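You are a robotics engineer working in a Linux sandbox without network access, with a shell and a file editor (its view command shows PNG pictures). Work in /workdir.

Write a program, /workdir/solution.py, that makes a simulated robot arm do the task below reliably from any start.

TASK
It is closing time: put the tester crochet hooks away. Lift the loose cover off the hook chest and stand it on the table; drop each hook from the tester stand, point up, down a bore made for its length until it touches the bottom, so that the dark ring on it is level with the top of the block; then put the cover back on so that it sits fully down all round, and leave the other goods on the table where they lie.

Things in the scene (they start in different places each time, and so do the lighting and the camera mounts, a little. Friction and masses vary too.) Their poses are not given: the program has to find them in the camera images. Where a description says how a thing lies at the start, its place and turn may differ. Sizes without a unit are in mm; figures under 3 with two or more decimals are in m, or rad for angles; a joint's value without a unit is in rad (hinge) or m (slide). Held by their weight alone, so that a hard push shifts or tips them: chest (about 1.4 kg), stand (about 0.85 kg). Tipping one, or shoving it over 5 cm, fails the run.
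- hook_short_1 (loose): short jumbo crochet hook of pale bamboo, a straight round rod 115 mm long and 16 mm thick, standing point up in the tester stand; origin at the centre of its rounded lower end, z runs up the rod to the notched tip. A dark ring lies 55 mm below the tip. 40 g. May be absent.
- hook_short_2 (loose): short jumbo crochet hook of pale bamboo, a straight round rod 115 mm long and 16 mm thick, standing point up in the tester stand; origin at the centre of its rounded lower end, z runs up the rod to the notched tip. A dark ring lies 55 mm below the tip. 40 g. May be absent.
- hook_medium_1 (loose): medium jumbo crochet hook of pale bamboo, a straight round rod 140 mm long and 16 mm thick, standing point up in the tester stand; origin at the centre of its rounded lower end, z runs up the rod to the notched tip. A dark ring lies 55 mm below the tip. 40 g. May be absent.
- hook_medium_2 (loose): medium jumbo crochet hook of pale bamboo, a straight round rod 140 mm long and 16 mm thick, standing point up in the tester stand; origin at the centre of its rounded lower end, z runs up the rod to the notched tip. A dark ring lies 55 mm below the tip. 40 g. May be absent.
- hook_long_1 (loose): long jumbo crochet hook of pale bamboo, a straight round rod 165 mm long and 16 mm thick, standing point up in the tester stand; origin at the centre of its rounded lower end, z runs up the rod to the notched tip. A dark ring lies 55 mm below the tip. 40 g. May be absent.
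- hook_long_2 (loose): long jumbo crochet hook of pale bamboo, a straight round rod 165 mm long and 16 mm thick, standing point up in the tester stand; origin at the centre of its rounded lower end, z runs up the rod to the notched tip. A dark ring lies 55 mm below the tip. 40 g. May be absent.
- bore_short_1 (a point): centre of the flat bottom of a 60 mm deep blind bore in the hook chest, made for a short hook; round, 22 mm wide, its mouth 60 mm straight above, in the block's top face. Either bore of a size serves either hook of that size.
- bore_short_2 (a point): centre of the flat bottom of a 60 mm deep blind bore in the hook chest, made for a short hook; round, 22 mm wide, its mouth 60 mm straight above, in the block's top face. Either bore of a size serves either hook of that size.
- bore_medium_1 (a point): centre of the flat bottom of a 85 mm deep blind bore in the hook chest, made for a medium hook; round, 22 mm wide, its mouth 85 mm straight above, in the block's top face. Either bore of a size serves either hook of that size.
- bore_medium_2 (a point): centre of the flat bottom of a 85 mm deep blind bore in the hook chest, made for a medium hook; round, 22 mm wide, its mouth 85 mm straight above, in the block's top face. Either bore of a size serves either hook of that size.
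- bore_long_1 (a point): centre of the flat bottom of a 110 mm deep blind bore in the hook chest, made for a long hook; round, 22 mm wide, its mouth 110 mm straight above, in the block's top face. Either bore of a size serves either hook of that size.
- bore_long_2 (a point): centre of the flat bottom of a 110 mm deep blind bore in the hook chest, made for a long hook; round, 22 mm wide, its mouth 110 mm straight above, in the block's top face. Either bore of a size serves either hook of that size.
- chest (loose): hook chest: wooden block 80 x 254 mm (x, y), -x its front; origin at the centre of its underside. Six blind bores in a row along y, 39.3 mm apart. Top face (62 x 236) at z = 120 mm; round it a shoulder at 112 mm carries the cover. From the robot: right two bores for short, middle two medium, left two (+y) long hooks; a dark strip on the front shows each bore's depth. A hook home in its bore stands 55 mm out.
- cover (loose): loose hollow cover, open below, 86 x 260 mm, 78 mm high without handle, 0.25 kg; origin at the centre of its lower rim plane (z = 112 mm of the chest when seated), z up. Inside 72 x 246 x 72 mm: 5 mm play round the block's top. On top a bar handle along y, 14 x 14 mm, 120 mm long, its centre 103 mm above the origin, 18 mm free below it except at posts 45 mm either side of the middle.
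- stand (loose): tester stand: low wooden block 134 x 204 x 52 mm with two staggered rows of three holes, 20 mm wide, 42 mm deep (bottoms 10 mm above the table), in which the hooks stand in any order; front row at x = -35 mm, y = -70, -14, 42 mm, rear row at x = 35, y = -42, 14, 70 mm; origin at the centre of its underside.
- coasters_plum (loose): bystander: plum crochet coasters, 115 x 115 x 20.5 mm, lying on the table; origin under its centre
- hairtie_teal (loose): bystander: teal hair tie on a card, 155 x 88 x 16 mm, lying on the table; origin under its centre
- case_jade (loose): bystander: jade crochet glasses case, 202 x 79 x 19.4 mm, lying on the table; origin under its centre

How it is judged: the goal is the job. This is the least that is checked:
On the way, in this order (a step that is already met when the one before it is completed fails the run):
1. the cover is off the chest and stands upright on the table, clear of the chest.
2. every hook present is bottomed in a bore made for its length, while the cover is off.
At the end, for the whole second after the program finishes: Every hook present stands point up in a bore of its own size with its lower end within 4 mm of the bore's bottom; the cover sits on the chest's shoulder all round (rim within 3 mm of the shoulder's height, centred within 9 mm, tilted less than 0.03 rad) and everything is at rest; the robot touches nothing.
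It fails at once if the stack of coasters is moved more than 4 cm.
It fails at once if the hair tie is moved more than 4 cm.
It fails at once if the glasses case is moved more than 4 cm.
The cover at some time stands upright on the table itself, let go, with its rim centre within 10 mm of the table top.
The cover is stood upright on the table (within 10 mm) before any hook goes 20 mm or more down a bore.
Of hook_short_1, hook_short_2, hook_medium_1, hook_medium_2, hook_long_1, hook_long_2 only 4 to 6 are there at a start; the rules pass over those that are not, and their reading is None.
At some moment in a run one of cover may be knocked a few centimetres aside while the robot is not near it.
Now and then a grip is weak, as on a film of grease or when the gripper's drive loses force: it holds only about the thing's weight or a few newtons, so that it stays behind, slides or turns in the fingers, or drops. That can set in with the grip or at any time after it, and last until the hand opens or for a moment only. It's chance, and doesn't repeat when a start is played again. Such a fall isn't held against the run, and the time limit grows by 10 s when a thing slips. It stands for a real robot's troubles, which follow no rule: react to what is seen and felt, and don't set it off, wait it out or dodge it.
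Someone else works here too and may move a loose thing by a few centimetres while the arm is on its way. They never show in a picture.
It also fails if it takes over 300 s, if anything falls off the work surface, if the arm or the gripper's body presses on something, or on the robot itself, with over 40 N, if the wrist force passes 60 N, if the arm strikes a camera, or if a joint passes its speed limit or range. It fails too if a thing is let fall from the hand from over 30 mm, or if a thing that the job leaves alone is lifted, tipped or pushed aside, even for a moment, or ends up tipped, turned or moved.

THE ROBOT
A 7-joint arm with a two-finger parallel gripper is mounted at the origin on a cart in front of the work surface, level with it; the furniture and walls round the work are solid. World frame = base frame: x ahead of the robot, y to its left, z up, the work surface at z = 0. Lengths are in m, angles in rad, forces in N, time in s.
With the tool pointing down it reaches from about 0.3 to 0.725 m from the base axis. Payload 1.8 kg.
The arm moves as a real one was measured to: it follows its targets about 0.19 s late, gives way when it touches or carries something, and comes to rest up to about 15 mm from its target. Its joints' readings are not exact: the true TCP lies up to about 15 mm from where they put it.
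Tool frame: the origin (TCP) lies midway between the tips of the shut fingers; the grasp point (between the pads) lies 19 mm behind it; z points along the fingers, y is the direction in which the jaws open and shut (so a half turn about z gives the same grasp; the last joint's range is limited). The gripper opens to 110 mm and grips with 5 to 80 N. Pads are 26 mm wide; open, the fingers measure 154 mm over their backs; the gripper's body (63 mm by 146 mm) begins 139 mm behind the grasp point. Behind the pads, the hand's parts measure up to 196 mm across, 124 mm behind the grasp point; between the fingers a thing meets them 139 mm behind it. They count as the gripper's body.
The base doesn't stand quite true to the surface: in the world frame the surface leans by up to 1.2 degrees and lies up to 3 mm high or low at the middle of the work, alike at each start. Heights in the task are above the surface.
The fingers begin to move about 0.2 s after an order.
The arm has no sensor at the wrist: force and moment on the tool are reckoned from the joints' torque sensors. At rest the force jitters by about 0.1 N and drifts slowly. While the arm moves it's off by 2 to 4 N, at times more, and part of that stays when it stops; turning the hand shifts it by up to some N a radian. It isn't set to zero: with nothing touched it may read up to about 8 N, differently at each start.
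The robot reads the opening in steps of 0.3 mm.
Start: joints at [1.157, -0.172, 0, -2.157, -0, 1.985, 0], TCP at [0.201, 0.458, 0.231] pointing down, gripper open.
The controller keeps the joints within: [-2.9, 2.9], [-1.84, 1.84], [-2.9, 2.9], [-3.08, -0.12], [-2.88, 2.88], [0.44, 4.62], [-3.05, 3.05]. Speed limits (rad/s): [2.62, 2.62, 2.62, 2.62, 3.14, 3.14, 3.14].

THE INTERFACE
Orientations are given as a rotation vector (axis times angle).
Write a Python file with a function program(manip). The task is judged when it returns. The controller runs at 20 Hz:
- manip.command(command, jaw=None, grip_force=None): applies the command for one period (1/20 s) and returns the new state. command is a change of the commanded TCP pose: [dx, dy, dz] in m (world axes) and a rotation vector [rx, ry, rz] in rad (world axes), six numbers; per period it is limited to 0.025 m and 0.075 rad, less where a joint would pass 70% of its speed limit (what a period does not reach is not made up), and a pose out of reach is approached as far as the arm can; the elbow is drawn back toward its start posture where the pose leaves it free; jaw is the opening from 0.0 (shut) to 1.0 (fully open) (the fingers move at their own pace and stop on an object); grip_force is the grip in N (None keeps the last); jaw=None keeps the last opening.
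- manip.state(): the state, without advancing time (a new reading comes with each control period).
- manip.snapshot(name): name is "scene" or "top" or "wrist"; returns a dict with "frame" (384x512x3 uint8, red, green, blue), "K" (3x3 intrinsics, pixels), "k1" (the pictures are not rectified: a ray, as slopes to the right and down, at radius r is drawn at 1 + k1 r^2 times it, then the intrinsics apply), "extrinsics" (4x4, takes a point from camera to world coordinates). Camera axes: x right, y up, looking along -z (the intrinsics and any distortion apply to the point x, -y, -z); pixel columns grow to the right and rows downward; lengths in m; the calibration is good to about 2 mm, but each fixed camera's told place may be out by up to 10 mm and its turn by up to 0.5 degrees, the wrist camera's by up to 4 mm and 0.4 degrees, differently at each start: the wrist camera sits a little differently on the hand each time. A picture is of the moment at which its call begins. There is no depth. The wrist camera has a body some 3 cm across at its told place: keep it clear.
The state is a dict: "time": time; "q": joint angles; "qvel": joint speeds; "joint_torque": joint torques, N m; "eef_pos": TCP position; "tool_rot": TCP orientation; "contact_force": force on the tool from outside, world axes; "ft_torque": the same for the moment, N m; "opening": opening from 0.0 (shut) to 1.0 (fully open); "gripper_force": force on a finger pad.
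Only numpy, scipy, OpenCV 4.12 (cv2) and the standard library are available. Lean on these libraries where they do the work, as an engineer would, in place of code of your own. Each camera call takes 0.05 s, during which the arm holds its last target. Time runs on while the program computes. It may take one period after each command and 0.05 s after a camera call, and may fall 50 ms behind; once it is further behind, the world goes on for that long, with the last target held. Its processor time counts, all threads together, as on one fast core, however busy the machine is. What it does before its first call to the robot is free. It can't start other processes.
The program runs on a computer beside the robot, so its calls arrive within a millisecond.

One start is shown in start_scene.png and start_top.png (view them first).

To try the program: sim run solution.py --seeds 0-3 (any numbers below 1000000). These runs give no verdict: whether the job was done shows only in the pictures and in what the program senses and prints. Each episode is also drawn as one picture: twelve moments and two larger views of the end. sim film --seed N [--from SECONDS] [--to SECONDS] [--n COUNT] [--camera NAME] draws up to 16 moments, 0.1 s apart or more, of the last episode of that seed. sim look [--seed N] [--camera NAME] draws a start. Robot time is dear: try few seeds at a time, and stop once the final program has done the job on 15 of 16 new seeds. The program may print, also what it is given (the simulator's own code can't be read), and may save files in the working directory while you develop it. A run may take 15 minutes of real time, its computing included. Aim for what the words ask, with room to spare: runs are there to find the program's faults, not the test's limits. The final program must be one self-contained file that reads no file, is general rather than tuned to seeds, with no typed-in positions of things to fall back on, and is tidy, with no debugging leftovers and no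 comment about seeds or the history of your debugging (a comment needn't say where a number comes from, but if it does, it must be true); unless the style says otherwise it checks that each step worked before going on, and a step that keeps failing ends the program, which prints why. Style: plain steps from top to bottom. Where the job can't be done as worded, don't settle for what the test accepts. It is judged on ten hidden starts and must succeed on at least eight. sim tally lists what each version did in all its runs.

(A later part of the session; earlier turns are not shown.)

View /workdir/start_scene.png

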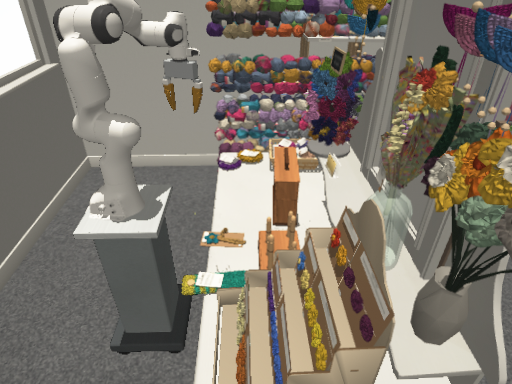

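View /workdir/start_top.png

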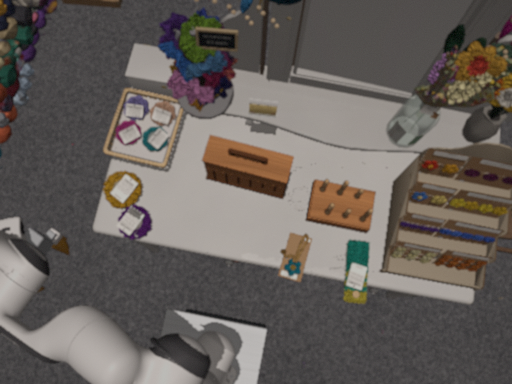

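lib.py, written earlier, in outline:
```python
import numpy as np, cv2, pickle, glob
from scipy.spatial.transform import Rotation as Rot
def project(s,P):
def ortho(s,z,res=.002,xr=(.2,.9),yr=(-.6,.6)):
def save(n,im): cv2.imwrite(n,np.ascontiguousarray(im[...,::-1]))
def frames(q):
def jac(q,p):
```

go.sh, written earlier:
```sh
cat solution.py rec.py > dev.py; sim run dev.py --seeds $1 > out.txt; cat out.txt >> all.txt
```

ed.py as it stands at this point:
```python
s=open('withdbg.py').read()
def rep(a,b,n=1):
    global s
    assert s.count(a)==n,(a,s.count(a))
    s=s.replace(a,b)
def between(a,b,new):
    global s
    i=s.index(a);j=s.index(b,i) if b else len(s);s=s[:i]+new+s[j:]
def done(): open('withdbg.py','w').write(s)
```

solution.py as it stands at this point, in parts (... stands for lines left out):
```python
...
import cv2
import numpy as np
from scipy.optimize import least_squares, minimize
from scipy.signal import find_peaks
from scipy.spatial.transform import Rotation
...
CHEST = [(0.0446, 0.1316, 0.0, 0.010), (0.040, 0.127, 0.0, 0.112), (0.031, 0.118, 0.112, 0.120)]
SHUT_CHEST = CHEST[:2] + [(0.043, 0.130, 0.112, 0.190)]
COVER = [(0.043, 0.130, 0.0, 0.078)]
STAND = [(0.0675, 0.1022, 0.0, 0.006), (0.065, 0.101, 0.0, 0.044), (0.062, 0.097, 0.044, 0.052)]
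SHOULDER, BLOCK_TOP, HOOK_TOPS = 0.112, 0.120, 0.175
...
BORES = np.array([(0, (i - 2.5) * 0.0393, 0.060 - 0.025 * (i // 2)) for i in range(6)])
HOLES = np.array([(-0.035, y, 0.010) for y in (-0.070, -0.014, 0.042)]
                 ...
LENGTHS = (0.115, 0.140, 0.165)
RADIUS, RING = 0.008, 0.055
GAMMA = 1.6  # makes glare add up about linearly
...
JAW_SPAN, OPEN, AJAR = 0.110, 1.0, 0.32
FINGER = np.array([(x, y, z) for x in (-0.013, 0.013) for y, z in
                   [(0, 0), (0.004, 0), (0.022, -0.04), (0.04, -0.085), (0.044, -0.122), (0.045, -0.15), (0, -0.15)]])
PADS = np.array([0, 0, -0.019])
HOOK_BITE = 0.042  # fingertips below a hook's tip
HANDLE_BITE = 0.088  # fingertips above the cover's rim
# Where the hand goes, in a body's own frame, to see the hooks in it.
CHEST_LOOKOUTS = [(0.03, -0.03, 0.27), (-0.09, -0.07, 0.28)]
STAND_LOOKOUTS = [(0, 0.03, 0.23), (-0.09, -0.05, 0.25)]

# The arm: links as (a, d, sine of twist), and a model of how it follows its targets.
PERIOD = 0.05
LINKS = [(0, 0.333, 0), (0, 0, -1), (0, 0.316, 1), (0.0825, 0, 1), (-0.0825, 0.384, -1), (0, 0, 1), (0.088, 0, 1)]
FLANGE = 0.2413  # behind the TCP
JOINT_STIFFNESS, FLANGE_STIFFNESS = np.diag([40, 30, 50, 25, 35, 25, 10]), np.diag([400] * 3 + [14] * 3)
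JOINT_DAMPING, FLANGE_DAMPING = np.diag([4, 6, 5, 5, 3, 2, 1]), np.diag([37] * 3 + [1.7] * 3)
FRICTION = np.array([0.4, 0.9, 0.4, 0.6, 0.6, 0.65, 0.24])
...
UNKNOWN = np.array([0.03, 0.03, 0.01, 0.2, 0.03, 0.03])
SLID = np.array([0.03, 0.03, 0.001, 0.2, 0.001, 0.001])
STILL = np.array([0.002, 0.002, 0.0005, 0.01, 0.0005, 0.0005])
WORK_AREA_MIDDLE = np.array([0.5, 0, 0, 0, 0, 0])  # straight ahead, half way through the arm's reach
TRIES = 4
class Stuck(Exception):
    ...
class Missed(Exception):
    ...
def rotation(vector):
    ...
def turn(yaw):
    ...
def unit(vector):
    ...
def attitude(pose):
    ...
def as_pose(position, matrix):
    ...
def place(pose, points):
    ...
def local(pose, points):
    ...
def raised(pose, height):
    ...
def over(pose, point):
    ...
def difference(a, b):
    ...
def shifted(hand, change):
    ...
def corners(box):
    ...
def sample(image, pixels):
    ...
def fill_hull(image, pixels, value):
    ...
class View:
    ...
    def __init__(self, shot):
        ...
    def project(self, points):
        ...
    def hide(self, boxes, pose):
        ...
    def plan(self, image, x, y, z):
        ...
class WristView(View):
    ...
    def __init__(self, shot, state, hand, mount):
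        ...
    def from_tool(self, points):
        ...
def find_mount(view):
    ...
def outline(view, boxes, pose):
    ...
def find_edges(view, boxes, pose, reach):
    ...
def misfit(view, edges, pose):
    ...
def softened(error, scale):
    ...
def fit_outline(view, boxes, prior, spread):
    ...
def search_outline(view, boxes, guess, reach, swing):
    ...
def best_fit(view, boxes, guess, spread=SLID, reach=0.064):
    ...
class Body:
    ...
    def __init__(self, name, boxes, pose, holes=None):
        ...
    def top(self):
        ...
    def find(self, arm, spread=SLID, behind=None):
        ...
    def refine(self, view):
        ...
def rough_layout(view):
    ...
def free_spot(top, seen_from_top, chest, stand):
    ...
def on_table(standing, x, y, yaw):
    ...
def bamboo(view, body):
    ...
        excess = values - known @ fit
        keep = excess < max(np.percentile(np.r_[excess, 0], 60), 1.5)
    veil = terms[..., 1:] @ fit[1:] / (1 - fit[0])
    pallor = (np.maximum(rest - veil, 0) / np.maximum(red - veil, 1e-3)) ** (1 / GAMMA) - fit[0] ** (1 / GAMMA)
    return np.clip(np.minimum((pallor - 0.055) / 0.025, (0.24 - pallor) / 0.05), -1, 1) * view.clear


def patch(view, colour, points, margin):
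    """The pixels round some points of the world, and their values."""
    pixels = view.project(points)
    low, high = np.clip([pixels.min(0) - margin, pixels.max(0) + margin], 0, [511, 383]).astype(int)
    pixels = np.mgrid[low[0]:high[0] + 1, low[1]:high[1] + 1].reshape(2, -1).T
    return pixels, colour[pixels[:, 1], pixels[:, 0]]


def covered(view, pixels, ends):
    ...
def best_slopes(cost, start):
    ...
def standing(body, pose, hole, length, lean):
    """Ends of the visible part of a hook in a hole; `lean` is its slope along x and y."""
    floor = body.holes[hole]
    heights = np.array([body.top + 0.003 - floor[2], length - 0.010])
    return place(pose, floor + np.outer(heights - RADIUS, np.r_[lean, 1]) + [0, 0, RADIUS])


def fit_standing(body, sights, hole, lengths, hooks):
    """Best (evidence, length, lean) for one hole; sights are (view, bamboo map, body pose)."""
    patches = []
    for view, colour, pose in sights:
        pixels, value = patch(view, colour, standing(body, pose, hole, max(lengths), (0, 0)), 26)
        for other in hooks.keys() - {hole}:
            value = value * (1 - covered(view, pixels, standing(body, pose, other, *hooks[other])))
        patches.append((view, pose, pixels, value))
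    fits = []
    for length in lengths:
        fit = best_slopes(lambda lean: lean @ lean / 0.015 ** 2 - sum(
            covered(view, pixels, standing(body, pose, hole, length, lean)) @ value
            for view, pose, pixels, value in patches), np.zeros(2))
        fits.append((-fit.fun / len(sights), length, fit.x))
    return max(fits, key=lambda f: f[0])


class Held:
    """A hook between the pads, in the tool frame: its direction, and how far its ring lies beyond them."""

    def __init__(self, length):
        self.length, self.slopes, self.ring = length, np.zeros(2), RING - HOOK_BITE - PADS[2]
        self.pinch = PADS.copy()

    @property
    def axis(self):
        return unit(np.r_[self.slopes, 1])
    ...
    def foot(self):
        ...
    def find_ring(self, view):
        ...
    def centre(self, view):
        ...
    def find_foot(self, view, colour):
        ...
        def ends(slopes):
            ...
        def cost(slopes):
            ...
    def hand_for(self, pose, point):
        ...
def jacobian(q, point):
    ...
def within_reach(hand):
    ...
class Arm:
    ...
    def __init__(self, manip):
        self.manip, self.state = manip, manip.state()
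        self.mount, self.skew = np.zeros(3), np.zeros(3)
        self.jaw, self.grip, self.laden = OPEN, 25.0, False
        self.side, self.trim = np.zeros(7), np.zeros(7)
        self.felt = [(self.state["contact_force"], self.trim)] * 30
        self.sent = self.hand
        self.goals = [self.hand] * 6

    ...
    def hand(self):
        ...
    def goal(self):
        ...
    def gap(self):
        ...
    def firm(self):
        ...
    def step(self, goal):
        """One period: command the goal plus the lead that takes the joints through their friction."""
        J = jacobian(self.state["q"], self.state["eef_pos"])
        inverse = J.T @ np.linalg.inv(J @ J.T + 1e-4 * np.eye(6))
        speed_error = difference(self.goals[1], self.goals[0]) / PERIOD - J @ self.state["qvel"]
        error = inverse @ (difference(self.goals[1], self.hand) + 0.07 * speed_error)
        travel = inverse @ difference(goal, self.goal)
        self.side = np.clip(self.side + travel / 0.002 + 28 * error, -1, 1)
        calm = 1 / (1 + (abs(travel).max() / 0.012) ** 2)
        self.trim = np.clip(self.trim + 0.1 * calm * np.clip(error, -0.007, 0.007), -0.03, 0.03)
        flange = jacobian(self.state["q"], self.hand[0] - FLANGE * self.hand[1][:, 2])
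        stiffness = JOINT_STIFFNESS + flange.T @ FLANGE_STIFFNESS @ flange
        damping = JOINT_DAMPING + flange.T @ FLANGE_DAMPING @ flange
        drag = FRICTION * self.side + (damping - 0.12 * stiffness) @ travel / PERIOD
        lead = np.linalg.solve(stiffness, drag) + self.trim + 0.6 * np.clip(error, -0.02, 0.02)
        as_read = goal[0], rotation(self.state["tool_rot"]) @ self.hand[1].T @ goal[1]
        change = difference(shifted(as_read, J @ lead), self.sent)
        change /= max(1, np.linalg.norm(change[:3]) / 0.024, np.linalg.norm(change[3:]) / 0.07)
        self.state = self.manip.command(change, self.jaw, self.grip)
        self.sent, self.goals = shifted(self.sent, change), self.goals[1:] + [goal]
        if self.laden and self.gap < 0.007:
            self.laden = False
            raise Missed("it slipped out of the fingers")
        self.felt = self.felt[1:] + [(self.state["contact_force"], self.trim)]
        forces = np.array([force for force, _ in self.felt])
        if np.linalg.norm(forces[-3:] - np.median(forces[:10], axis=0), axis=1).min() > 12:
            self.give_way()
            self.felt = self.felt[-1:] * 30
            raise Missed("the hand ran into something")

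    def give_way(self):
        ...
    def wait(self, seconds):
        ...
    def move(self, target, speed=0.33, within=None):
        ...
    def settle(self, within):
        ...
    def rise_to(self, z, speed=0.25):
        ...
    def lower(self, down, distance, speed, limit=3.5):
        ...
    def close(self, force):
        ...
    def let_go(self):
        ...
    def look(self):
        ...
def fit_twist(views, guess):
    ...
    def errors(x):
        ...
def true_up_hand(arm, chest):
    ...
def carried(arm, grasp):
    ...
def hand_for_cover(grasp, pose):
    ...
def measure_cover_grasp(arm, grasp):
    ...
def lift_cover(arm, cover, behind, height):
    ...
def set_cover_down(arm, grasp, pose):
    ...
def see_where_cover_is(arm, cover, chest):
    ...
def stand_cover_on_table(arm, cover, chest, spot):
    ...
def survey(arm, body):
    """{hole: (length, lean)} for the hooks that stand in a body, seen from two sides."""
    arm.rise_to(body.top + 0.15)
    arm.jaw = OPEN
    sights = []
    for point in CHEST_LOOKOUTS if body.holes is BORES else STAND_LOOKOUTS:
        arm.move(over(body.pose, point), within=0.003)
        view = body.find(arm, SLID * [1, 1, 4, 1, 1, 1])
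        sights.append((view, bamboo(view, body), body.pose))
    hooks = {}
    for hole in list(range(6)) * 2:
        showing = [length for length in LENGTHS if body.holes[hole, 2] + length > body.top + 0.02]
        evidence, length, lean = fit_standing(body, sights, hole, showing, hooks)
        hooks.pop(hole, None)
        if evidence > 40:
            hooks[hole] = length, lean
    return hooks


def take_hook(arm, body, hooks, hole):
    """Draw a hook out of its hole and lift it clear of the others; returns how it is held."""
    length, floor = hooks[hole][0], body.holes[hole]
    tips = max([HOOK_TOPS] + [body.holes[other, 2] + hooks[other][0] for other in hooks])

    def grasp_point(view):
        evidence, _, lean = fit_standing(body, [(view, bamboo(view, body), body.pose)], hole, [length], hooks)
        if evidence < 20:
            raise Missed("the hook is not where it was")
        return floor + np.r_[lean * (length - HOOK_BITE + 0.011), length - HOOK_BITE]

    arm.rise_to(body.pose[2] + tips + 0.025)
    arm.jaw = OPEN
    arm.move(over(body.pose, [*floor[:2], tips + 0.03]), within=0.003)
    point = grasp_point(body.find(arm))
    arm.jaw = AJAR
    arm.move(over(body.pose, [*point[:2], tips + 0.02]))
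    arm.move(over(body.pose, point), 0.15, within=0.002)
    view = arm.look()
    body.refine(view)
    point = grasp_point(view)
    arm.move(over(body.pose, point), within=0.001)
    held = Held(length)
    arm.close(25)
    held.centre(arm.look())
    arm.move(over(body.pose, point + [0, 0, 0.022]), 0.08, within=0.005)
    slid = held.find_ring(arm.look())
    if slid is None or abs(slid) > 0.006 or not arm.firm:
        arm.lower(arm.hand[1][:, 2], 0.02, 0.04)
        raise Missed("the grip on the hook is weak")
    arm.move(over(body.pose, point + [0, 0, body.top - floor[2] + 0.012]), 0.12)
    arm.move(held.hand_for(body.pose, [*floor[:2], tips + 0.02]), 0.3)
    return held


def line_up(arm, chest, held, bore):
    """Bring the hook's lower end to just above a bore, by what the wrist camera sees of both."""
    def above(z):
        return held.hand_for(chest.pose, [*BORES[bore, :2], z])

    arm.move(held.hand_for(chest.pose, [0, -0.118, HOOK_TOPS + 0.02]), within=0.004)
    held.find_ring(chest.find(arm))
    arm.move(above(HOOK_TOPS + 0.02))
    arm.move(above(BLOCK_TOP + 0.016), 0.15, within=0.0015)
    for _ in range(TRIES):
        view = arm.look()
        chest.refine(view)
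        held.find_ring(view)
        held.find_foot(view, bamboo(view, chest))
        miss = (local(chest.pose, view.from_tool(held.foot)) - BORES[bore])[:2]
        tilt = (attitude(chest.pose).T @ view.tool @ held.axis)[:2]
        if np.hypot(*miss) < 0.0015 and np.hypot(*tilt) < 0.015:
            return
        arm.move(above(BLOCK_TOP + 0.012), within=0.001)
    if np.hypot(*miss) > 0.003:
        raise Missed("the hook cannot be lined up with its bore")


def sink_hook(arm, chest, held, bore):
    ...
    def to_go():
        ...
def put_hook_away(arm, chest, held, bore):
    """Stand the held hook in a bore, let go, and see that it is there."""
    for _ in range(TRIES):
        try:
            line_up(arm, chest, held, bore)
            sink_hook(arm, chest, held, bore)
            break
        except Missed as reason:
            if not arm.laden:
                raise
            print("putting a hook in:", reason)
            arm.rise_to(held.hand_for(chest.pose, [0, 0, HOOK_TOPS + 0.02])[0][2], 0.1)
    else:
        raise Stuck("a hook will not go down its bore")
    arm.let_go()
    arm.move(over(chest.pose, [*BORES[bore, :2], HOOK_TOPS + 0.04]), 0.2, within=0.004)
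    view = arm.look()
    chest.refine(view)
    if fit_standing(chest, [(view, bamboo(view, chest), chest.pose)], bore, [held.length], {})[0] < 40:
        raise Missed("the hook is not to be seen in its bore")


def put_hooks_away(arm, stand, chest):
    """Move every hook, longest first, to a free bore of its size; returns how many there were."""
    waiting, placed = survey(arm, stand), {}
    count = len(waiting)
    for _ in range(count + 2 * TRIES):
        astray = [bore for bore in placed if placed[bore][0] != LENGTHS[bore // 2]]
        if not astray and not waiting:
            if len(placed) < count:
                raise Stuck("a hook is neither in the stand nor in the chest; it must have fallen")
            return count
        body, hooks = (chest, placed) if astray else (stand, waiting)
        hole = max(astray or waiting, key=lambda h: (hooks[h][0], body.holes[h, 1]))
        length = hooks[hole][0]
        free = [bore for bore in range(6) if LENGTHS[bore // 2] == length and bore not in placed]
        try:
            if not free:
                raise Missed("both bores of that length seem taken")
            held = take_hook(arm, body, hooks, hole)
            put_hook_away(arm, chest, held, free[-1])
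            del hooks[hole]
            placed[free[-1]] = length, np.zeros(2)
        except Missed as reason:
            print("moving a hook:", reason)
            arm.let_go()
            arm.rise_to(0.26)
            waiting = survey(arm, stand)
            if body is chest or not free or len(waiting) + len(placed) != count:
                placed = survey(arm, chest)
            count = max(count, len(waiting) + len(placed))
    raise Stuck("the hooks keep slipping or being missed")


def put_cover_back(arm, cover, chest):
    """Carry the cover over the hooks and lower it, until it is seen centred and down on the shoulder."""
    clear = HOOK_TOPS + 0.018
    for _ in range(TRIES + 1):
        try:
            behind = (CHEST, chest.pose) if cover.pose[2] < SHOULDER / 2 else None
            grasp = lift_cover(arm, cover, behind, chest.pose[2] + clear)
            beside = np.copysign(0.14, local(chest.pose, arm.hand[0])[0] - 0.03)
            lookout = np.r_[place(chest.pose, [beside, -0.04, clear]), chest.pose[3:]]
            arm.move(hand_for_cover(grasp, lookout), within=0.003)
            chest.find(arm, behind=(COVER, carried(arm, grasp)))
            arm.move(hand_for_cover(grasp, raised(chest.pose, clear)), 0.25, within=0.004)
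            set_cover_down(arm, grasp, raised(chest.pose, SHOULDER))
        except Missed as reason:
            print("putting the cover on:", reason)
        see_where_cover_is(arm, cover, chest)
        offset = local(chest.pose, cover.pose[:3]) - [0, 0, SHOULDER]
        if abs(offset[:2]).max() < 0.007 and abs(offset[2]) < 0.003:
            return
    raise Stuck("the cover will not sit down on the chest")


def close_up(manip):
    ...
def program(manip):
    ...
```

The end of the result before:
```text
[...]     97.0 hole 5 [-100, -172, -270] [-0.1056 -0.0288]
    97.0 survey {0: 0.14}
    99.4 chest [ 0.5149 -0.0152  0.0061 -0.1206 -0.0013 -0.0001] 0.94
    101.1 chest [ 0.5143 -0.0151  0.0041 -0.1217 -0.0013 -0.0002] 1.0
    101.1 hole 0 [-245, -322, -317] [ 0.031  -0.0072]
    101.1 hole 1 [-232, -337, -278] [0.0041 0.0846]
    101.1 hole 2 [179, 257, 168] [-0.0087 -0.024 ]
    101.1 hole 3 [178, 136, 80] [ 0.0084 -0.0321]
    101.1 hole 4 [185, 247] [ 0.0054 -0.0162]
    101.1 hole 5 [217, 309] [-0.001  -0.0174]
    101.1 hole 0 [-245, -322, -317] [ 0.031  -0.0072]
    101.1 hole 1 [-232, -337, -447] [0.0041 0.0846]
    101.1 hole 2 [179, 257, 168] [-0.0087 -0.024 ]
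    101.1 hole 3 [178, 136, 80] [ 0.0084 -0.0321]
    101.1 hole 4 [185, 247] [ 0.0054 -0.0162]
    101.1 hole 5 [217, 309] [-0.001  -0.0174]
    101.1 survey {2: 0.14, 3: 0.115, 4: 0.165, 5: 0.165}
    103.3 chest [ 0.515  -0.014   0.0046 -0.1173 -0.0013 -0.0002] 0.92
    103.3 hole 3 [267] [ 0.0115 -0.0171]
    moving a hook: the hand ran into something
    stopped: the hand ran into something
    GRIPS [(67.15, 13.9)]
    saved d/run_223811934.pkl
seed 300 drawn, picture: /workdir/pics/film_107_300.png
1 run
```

```bash
cd /workdir && sed -n '/ 60.4 stand/,/75.8 hole/p' out.txt | cut -c1-150; cat > t24.py <<'E'
from lib import *
exec(open('withdbg.py').read())
def dbg(*a): pass
log,shots,mount=pickle.load(open('d/run_223811934.pkl','rb'))
ims=[];ims2=[]
for n,r,st,who in shots:
    t=st['time']
    if 20<t<22 or 60<t<65:
        v=WristView(r,st,st['hand'],mount);b=Body('',STAND,np.array([.608,-.271,.009,.127,-.0013,.0003]),HOLES);b.pose=fit_outline(v,STAND,b.pose,SLID)[0]
        c=bamboo(v,b);im=(255*(r['frame']/255.)**.7).astype('u1');m=np.repeat(((c+1)*127).astype('u1')[...,None],3,2).copy()
        for L in LENGTHS:
            for p in v.project(standing(b,b.pose,2,L,(0,0))): cv2.circle(m,tuple(p.astype(int)),2,(255,0,0),-1)
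        ims.append(im[20:340,96:416]);ims2.append(m[20:340,96:416])
save('m.png',np.vstack([np.hstack(ims),np.hstack(ims2)]))
E
python3 t24.py
```

View /workdir/m.png

```text
    60.4 stand [ 0.6082 -0.2706  0.0099  0.1289 -0.0011  0.0002] 0.93
    60.4 hole 2 [304] [-0.01    0.0609]
    62.0 stand refine [ 0.0008 -0.0003 -0.0003  0.0033 -0.      0.    ] 0.87
    62.0 hole 2 [641] [-0.009   0.1028]
    63.4 ring [-0.006] [0.219]
    64.2 ring [0.] [0.2329]
    66.7 chest [ 0.5139 -0.0158  0.0058 -0.1221 -0.0013  0.0003] 0.99
    66.7 ring [0.] [0.1898]
    69.1 chest refine [ 0.0008  0.0015  0.      0.0013 -0.      0.    ] 1.0
    69.1 ring [] []
    69.1 foot [-0.084   0.0037] 0.75
    69.1 miss [ 0.001  -0.0111] [ 0.0082 -0.083 ]
    70.2 chest refine [-0.0008 -0.0002 -0.0001  0.0013 -0.     -0.    ] 1.0
    70.2 ring [] []
    70.2 foot [-0.0816  0.0041] 0.83
    70.2 miss [0.0001 0.0008] [-0.0008  0.0026]
    71.6 ring [0.008] [0.1409]
    73.8 touch [-0.2726  1.7151  6.0632] [-0.0012 -0.0028 -0.0022]
    73.9 sunk -0.003
    75.8 chest refine [ 0.0011  0.0006 -0.0002  0.0009  0.      0.    ] 0.95
    75.8 hole 3 [323] [0.0041 0.0358]
```

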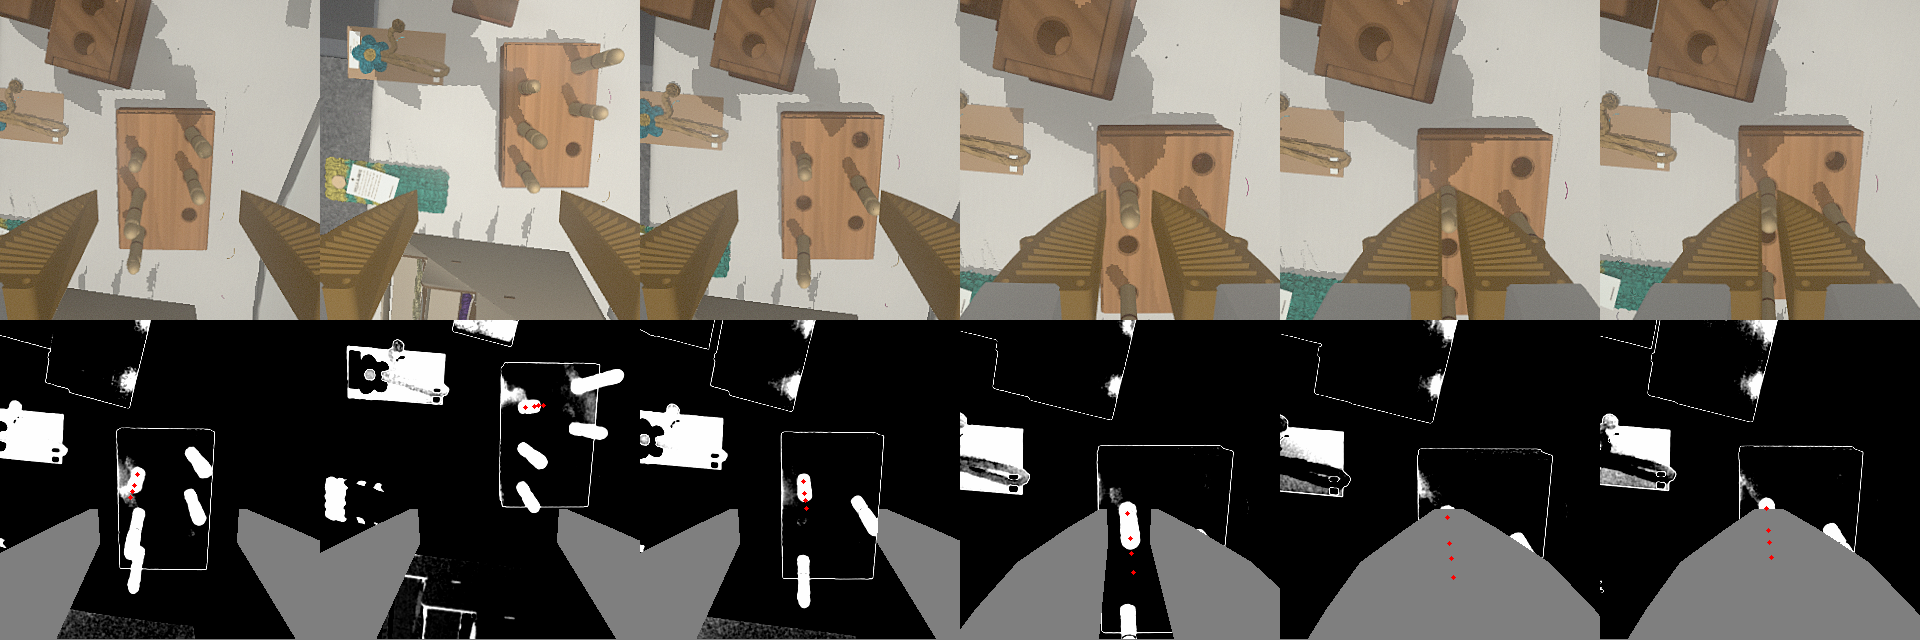

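```bash
cd /workdir && cat > t25.py <<'E'
from lib import *
import sys
exec(open('withdbg.py').read())
def dbg(*a): pass
def fit(body,sights,hole,hooks,prior):
    P=[]
    for view,colour,pose in sights:
        px,val=patch(view,colour,standing(body,pose,hole,.165,(0,0)),26)
        for o in hooks.keys()-{hole}: val=val*(1-covered(view,px,standing(body,pose,o,*hooks[o])))
        P.append((view,pose,px,val))
    out=[]
    for L in LENGTHS:
        f=best_slopes(lambda l:prior(l)-sum(covered(v,px,standing(body,p,hole,L,l))@val for v,p,px,val in P),np.zeros(2));out.append((-f.fun/len(sights),f.x))
    return out
old=lambda l:l@l/.015**2
new=lambda l:60*np.log1p(l@l/.025**2)
f=sys.argv[1]
log,shots,mount=pickle.load(open(f,'rb'))
L=rough_layout(View(shots[1][1]));b=Body('',STAND,L[1]+[0,0,.006,0,0,0],HOLES)
def sight(s,sp):
    v=WristView(s[1],s[2],s[2]['hand'],mount);b.pose=(best_fit if sp is not STILL else fit_outline)(v,STAND,b.pose,sp)[0];return v,bamboo(v,b),b.pose
i=[k for k,s in enumerate(shots) if s[3]=='find<survey'][:2]
S=[sight(shots[k],SLID*[1,1,4,1,1,1]) for k in i];hooks={}
for h in list(range(6))*2:
    e,l,lean=fit_standing(b,S,h,LENGTHS,hooks);hooks.pop(h,None)
    if e>40:hooks[h]=l,lean
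if '223811934' in f: hooks[2]=.115,np.zeros(2)
def margin(o,h):
    k=LENGTHS.index(hooks[h][0]);e=[x[0] for x in o];return e[k]-max(e[:k]+e[k+1:])
for h in hooks: o=fit(b,S,h,hooks,old);print('S',f[-13:-4],h,hooks[h][0],round(margin(o,h)),round(margin(fit(b,S,h,hooks,new),h)),round(np.hypot(*o[LENGTHS.index(hooks[h][0])][1]),3))
last=None
for k,s in enumerate(shots[:-1]):
    if s[3]=='find<take_hook' and shots[k+1][3].startswith('take_hook') and s[2]['eef_pos'][1]<-.13:
        A=[sight(s,SLID),sight(shots[k+1],STILL)];h=np.linalg.norm(place(b.pose,HOLES)[:,:2]-s[2]['eef_pos'][:2],axis=1).argmin()
        if last is not None and last!=h: hooks.pop(last,None)
        last=h
        if h not in hooks: continue
        o=fit(b,A,h,hooks,old)
        print('T',f[-13:-4],h,hooks[h][0],round(margin(o,h)),round(margin(fit(b,A,h,hooks,new),h)),round(np.hypot(*o[LENGTHS.index(hooks[h][0])][1]),3))
E
nproc; ls d/run_2{19,2}*.pkl | grep -v -e 221389813 -e 221339973 | OMP_NUM_THREADS=1 xargs -P 6 -n1 python3 t25.py > m.txt 2>err.txt; tail -3 err.txt; for k in S T; do grep -c ^$k m.txt; grep ^$k m.txt | sort -k5n | head -10; echo; grep ^$k m.txt | sort -k7nr | head -6; done
```

```text
4
88
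S 223811934 2 0.115 -21 12 0.013
S 222551176 2 0.14 44 39 0.015
S 222305547 2 0.14 55 51 0.016
S 219556511 5 0.14 56 53 0.013
S 219928788 1 0.14 56 55 0.011
S 220013423 2 0.14 56 49 0.018
S 219560277 1 0.14 58 54 0.014
S 219902547 1 0.165 58 55 0.015
S 222454920 2 0.14 59 58 0.007
S 219549972 2 0.165 60 52 0.02

S 219549972 0 0.14 63 68 0.021
S 219902547 2 0.115 74 80 0.021
S 219549972 2 0.165 60 52 0.02
S 219549972 4 0.115 102 119 0.02
S 219549972 5 0.115 90 107 0.019
S 220013423 1 0.115 84 89 0.019
97
T 219928788 2 0.165 -5 33 0.016
T 219928788 2 0.165 0 30 0.024
T 222359855 1 0.14 2 30 0.033
T 222359855 1 0.14 2 45 0.02
T 222359855 3 0.115 22 74 0.018
T 222359855 5 0.115 22 72 0.023
T 222376839 2 0.165 29 66 0.015
T 222454920 2 0.14 29 76 0.009
T 222359855 0 0.14 32 76 0.024
T 219549972 2 0.165 35 78 0.016

T 219928788 1 0.14 51 66 0.039
T 220013423 0 0.165 49 67 0.035
T 219874318 0 0.115 80 117 0.034
T 222359855 1 0.14 2 30 0.033
T 222359855 0 0.14 38 75 0.031
T 220013423 3 0.165 76 102 0.03
```

```bash
cd /workdir && python3 - <<'E'
exec(open('ed.py').read())
rep("(-0.09, -0.05, 0.25)]","(-0.13, -0.07, 0.25)]")
between("def fit_standing","class Held",'''def fit_standing(body, sights, hole, hooks, lengths=LENGTHS):
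    """Best (evidence, length, lean) for one hole; sights are (view, bamboo map, body pose)."""
    lengths = [length for length in lengths if body.holes[hole, 2] + length > body.top + 0.02]
    patches = []
    for view, colour, pose in sights:
        pixels, value = patch(view, colour, standing(body, pose, hole, max(lengths), (0, 0)), 26)
        for other in hooks.keys() - {hole}:
            value = value * (1 - covered(view, pixels, standing(body, pose, other, *hooks[other])))
        patches.append((view, pose, pixels, value))
    fits = []
    for length in lengths:
        # Leaning costs something, or a lean could pass for a different length.
        fit = best_slopes(lambda lean: 60 * np.log1p(lean @ lean / 0.025 ** 2) - sum(
            covered(view, pixels, standing(body, pose, hole, length, lean)) @ value
            for view, pose, pixels, value in patches), np.zeros(2))
        fits.append((-fit.fun / len(sights), length, fit.x))
    dbg('hole', hole, [round(f[0]) for f in fits], max(fits, key=lambda f: f[0])[2])
    return max(fits, key=lambda f: f[0])


''')
rep('''def patch(view''','''def sight_of(view, body):
    return view, bamboo(view, body), body.pose


def patch(view''')
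rep("sights are (view, bamboo map, body pose).","given one or more sights of the body.")
rep('''for one hole; given''','''for one hole, given''')
rep('''    def __init__(self, length):
        self.length, self.slopes, self.ring = length, np.zeros(2), RING - HOOK_BITE - PADS[2]''','''    def __init__(self, length, bite):
        self.length, self.slopes, self.ring = length, np.zeros(2), RING - bite - PADS[2]''')
rep('''        view = body.find(arm, SLID * [1, 1, 4, 1, 1, 1])
        sights.append((view, bamboo(view, body), body.pose))
''','''        sights.append(sight_of(body.find(arm, SLID * [1, 1, 4, 1, 1, 1]), body))
''')
rep('''        showing = [length for length in LENGTHS if body.holes[hole, 2] + length > body.top + 0.02]
        evidence, length, lean = fit_standing(body, sights, hole, showing, hooks)
''','''        evidence, length, lean = fit_standing(body, sights, hole, hooks)
''')
between("def take_hook","def line_up",'''def highest_tip(body, hooks):
    return max([HOOK_TOPS] + [body.holes[hole, 2] + length for hole, (length, _) in hooks.items()])


def grasp_point(body, hole, length, lean):
    """Where the fingertips go, in the body's frame, to take a standing hook."""
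    floor = body.holes[hole]
    height = max(length - HOOK_BITE, body.top + 0.006 - floor[2])
    return floor + np.r_[lean * (height + 0.011), height]


def reach_for_hook(arm, body, hooks, hole):
    """Put the fingers on either side of a hook, and correct its length and lean from close by."""
    for _ in range(TRIES):
        length, tips = hooks[hole][0], highest_tip(body, hooks)
        arm.rise_to(body.pose[2] + tips + 0.025)
        arm.jaw = OPEN
        arm.move(over(body.pose, [*body.holes[hole, :2], tips + 0.03]), within=0.003)
        far = sight_of(body.find(arm), body)
        evidence, _, lean = fit_standing(body, [far], hole, hooks, [length])
        if evidence < 20:
            raise Missed("the hook is not where it was")
        point = grasp_point(body, hole, length, lean)
        arm.jaw = AJAR
        arm.move(over(body.pose, [*point[:2], tips + 0.02]))
        arm.move(over(body.pose, point), 0.15, within=0.002)
        view = arm.look()
        body.refine(view)
        near = sight_of(view, body)
        hooks[hole] = fit_standing(body, [far, near], hole, hooks)[1:]
        if hooks[hole][0] == length:
            hooks[hole] = fit_standing(body, [near], hole, hooks, [length])[1:]
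            return
    raise Missed("the hook's length cannot be told")


def draw_hook(arm, body, hooks, hole):
    """Grip the hook between the fingers and lift it clear of the others; returns how it is held."""
    length, floor, point = hooks[hole][0], body.holes[hole], grasp_point(body, hole, *hooks[hole])
    held = Held(length, floor[2] + length - point[2])
    ring_depth = max(body.top - (floor[2] + length - RING), 0)
    arm.move(over(body.pose, point), within=0.001)
    arm.close(25)
    if ring_depth == 0:
        held.centre(arm.look())
    arm.move(over(body.pose, point + [0, 0, ring_depth + 0.022]), 0.08, within=0.005)
    slid = held.find_ring(arm.look())
    if slid is None or abs(slid) > 0.006 or not arm.firm:
        arm.lower(arm.hand[1][:, 2], ring_depth + 0.02, 0.04)
        raise Missed("the grip on the hook is weak")
    arm.move(over(body.pose, point + [0, 0, body.top - floor[2] + 0.012]), 0.12)
    arm.move(held.hand_for(body.pose, [*floor[:2], highest_tip(body, hooks) + 0.02]), 0.3)
    return held


''')
rep("fit_standing(chest, [(view, bamboo(view, chest), chest.pose)], bore, [held.length], {})[0] < 40","fit_standing(chest, [sight_of(view, chest)], bore, {}, [held.length])[0] < 40")
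between("def put_hooks_away","def put_cover_back",'''def put_hooks_away(arm, stand, chest):
    """Move every hook, longest first, to a free bore of its size, and check the lot; returns their number."""
    waiting, placed, checked = survey(arm, stand), {}, False
    count = len(waiting)
    for _ in range(count + 3 * TRIES):
        if not waiting and not checked:
            placed, checked = survey(arm, chest), True
        astray = [bore for bore in placed if placed[bore][0] != LENGTHS[bore // 2]]
        if not astray and not waiting:
            if len(placed) < count:
                raise Stuck("a hook is neither in the stand nor in the chest; it must have fallen")
            arm.rise_to(0.26)
            return count
        body, hooks = (chest, placed) if astray else (stand, waiting)
        hole = max(astray or waiting, key=lambda h: (hooks[h][0], body.holes[h, 1]))
        try:
            reach_for_hook(arm, body, hooks, hole)
            bores = [bore for bore in range(6) if LENGTHS[bore // 2] == hooks[hole][0]]
            if body is chest and hole in bores:
                continue
            free = [bore for bore in bores if bore not in placed]
            if not free:
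                raise Missed("both bores of that length seem taken")
            checked = False
            held = draw_hook(arm, body, hooks, hole)
            put_hook_away(arm, chest, held, free[-1])
            del hooks[hole]
            placed[free[-1]] = held.length, np.zeros(2)
        except Missed as reason:
            print("moving a hook:", reason)
            arm.let_go()
            arm.rise_to(0.26)
            waiting = survey(arm, stand)
            if placed or len(waiting) < count:
                placed, checked = survey(arm, chest), True
            count = max(count, len(waiting) + len(placed))
    raise Stuck("the hooks keep slipping or being missed")


''')
rep('''        forces = np.array([force for force, _ in self.felt])
        if np.linalg.norm(forces[-3:] - np.median(forces[:10], axis=0), axis=1).min() > 12:
''','''        forces = np.array([force for force, _ in self.felt]) - self.unloaded
        before = np.median(forces[:10], axis=0)
        rising = np.linalg.norm(forces[-1]) > np.linalg.norm(before)
        if rising and np.linalg.norm(forces[-3:] - before, axis=1).min() > 12:
''')
rep('''        self.felt = [(self.state["contact_force"], self.trim)] * 30
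''','''        self.unloaded = self.state["contact_force"]
        self.felt = [(self.unloaded, self.trim)] * 30
''')
done()
E
cp rec.py rec_plain.py; cat >> rec.py <<'E'

# dev test: misjudge the first short hook as medium until it is in a bore
_fs = fit_standing; _LIE = {}
def fit_standing(body, sights, hole, hooks, lengths=LENGTHS):
    r = _fs(body, sights, hole, hooks, lengths)
    if body.name == 'stand' and hole == 2 and len(sights) == 2 and not _LIE.get('done') and r[0] > 40:
        r = _fs(body, sights, hole, hooks, [0.14]); _LIE['n'] = 1
    return r
_pha = put_hook_away
_dh = draw_hook
def draw_hook(arm, body, hooks, hole):
    if body.name == 'stand' and hole == 2 and not _LIE.get('done'):
        _LIE['done'] = 1; _LIE['now'] = 1; hooks[hole] = 0.115, np.zeros(2)
    return _dh(arm, body, hooks, hole)
def put_hook_away(arm, chest, held, bore):
    if _LIE.pop('now', 0): print('TEST wrong bore', held.length, bore)
    try: _pha(arm, chest, held, bore)
    except Missed as e:
        if arm.laden: raise
        print('TEST', e)
E
python3 - <<'E'
s=open('/workdir/rec.py').read()
s=s.replace("_LIE['done'] = 1; _LIE['now'] = 1; hooks[hole] = 0.115, np.zeros(2)","_LIE['done'] = 1; hooks[hole] = 0.115, np.zeros(2); h = _dh(arm, body, hooks, hole); _LIE['now'] = 1; return h")
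open('/workdir/rec.py','w').write(s)
E
sh go.sh 300; grep -vE "refine|foot|miss |touch" out.txt | cut -c1-150; cp rec.py rec_lie.py; cp rec_plain.py rec.py
```

```text
seed 300: ran (107.11 s, 2.61 s of it while the program computed)
  peaks (forces smoothed over 0.04 s; joint_speed as a share of its limit): {'wrist_N': 15.46, 'joint_speed': 0.4}
  printed:
    0.0 layout 0.96
    0.0 layout 1.03
    3.7 chest [ 0.5175 -0.0223  0.0049 -0.1467 -0.0175 -0.0026] 0.91
    5.0 chest [ 0.5205 -0.0224  0.0065 -0.1424 -0.0289 -0.0213] 1.03
    6.7 chest [ 0.5195 -0.021   0.0043 -0.1395 -0.0283 -0.0197] 0.93
    6.7 twist [0.0269 0.0179 0.0188] [ 0.5143 -0.0143  0.0044 -0.1225 -0.0011  0.0004] 0.3678576011967973
    6.7 spot [ 1.3986  0.4     0.056  -0.1725] [-0.0069  0.0059]
    7.7 cover [ 0.5143 -0.0146  0.1165 -0.1211 -0.001   0.0003] 0.91
    11.2 grasp [ 0.0001  0.0001 -0.0008 -0.0013  0.0026 -0.0011] 1.01 0.0114
    14.4 grasp [ 0.0002  0.0006 -0.001   0.0019  0.0084 -0.0002] 1.02 0.0114
    16.5 cover down [ 0.002   0.0002 -0.0022]
    18.9 cover at [ 0.4008  0.0556  0.004  -0.1831  0.0001  0.005 ] 0.98 [-0.1212  0.0555 -0.0003]
    21.0 stand [ 0.608  -0.2708  0.0089  0.1266 -0.0011  0.0004] 0.98
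    22.5 stand [ 0.6081 -0.2712  0.009   0.1228 -0.0011  0.0003] 0.88
    22.5 hole 0 [309, 398, 241] [-0.005  -0.0002]
    22.5 hole 1 [290, 404, 497] [-0.0038 -0.0056]
    22.5 hole 2 [281, 243, 140] [-0.0077 -0.0033]
    22.5 hole 2 [243] [-0.0344 -0.0083]
    22.5 hole 3 [-364, -234, -234] [-1.2332 -0.0779]
    22.5 hole 4 [344, 445, 274] [-0.0037 -0.0028]
    22.5 hole 5 [338, 456, 574] [-0.0042  0.0016]
    22.5 hole 0 [280, 368, 209] [-0.0046 -0.0017]
    22.5 hole 1 [290, 404, 497] [-0.0038 -0.0056]
    22.5 hole 2 [281, 243, 140] [-0.0077 -0.0033]
    22.5 hole 2 [243] [-0.0344 -0.0083]
    22.5 hole 3 [-364, -234, -234] [-1.2332 -0.0779]
    22.5 hole 4 [344, 445, 274] [-0.0037 -0.0028]
    22.5 hole 5 [338, 456, 574] [-0.0042  0.0016]
    22.5 survey {0: 0.14, 1: 0.165, 2: 0.14, 4: 0.14, 5: 0.165}
    25.0 stand [ 0.6091 -0.2709  0.0085  0.1304 -0.001   0.0002] 0.93
    25.0 hole 5 [561] [-0.0036 -0.0022]
    26.6 hole 5 [490, 637, 759] [-0.0035  0.0001]
    26.6 hole 5 [956] [-0.0036  0.0005]
    27.8 ring [0.0015] [0.3416]
    28.6 ring [0.] [0.3487]
    31.2 chest [ 0.514  -0.0158  0.0049 -0.1241 -0.0011  0.0004] 0.96
    31.2 ring [-0.0005] [0.3077]
    33.7 ring [-0.0005] [0.3222]
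    34.6 ring [-0.0005] [0.3443]
    36.0 ring [0.] [0.334]
    38.7 sunk 0.0022
    40.5 hole 5 [378] [ 0.0029 -0.0029]
    42.6 stand [ 0.608  -0.2711  0.0098  0.1266 -0.0009  0.0002] 0.87
    42.6 hole 1 [569] [-0.0077 -0.0025]
    44.5 hole 1 [493, 639, 769] [-0.0054 -0.0007]
    44.5 hole 1 [968] [-0.0055  0.0029]
    45.7 ring [-0.003] [0.3694]
    46.5 ring [0.0005] [0.3476]
    49.4 chest [ 0.5139 -0.0158  0.0054 -0.1241 -0.0011  0.0004] 0.96
    49.4 ring [-0.0005] [0.3289]
    51.6 ring [0.0005] [0.3466]
    53.1 ring [-0.001] [0.3351]
    55.6 sunk 0.0012
    57.5 hole 4 [378] [ 0.0009 -0.007 ]
    59.2 stand [ 0.6082 -0.2703  0.0098  0.1273 -0.0008  0.0003] 0.93
    59.2 hole 2 [210] [-0.0052  0.016 ]
    60.8 hole 2 [487, 391, 265] [-0.0028  0.0058]
    60.8 hole 2 [391] [-0.0127  0.0923]
    60.8 hole 2 [513] [-0.0116  0.0972]
    62.8 ring [0.001] [0.3122]
    63.6 ring [0.0005] [0.2866]
    TEST wrong bore 0.115 3
    66.1 chest [ 0.514  -0.0152  0.0058 -0.1215 -0.0011  0.0004] 0.96
    66.1 ring [-0.001] [0.2399]
    68.6 ring [0.] [0.2911]
    70.2 ring [-0.001] [0.3112]
    72.1 sunk 0.0122
    72.9 sunk 0.0121
    putting a hook in: the hook jammed in the bore
    76.4 chest [ 0.5155 -0.0153  0.0062 -0.1223 -0.0011  0.0004] 0.97
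    76.4 ring [0.0005] [0.2425]
    78.7 ring [-0.0005] [0.2786]
    80.3 ring [0.] [0.3159]
    82.2 sunk 0.0115
    83.0 sunk 0.0116
    putting a hook in: the hook jammed in the bore
    86.6 chest [ 0.5168 -0.0153  0.0065 -0.1224 -0.0011  0.0004] 0.97
    86.6 ring [0.] [0.2496]
    88.9 ring [0.] [0.2921]
    90.5 ring [0.] [0.3135]
    92.4 sunk 0.0112
    93.3 sunk 0.0113
    putting a hook in: the hook jammed in the bore
    96.8 chest [ 0.5177 -0.0153  0.0066 -0.1232 -0.0011  0.0004] 0.98
    96.8 ring [0.] [0.2571]
    99.1 ring [0.] [0.3106]
    100.8 ring [0.] [0.3323]
    102.7 sunk 0.0117
    103.5 sunk 0.0106
    putting a hook in: the hook jammed in the bore
    stopped: a hook will not go down its bore
    GRIPS [(72.04, 31.7), (72.09, 28.0), (72.94, 28.9), (83.04, 28.8), (93.29, 28.9), (103.46, 38.4), (103.86, 27.9)]
    saved d/run_224151813.pkl
seed 300 drawn, picture: /workdir/pics/film_108_300.png
1 run
```

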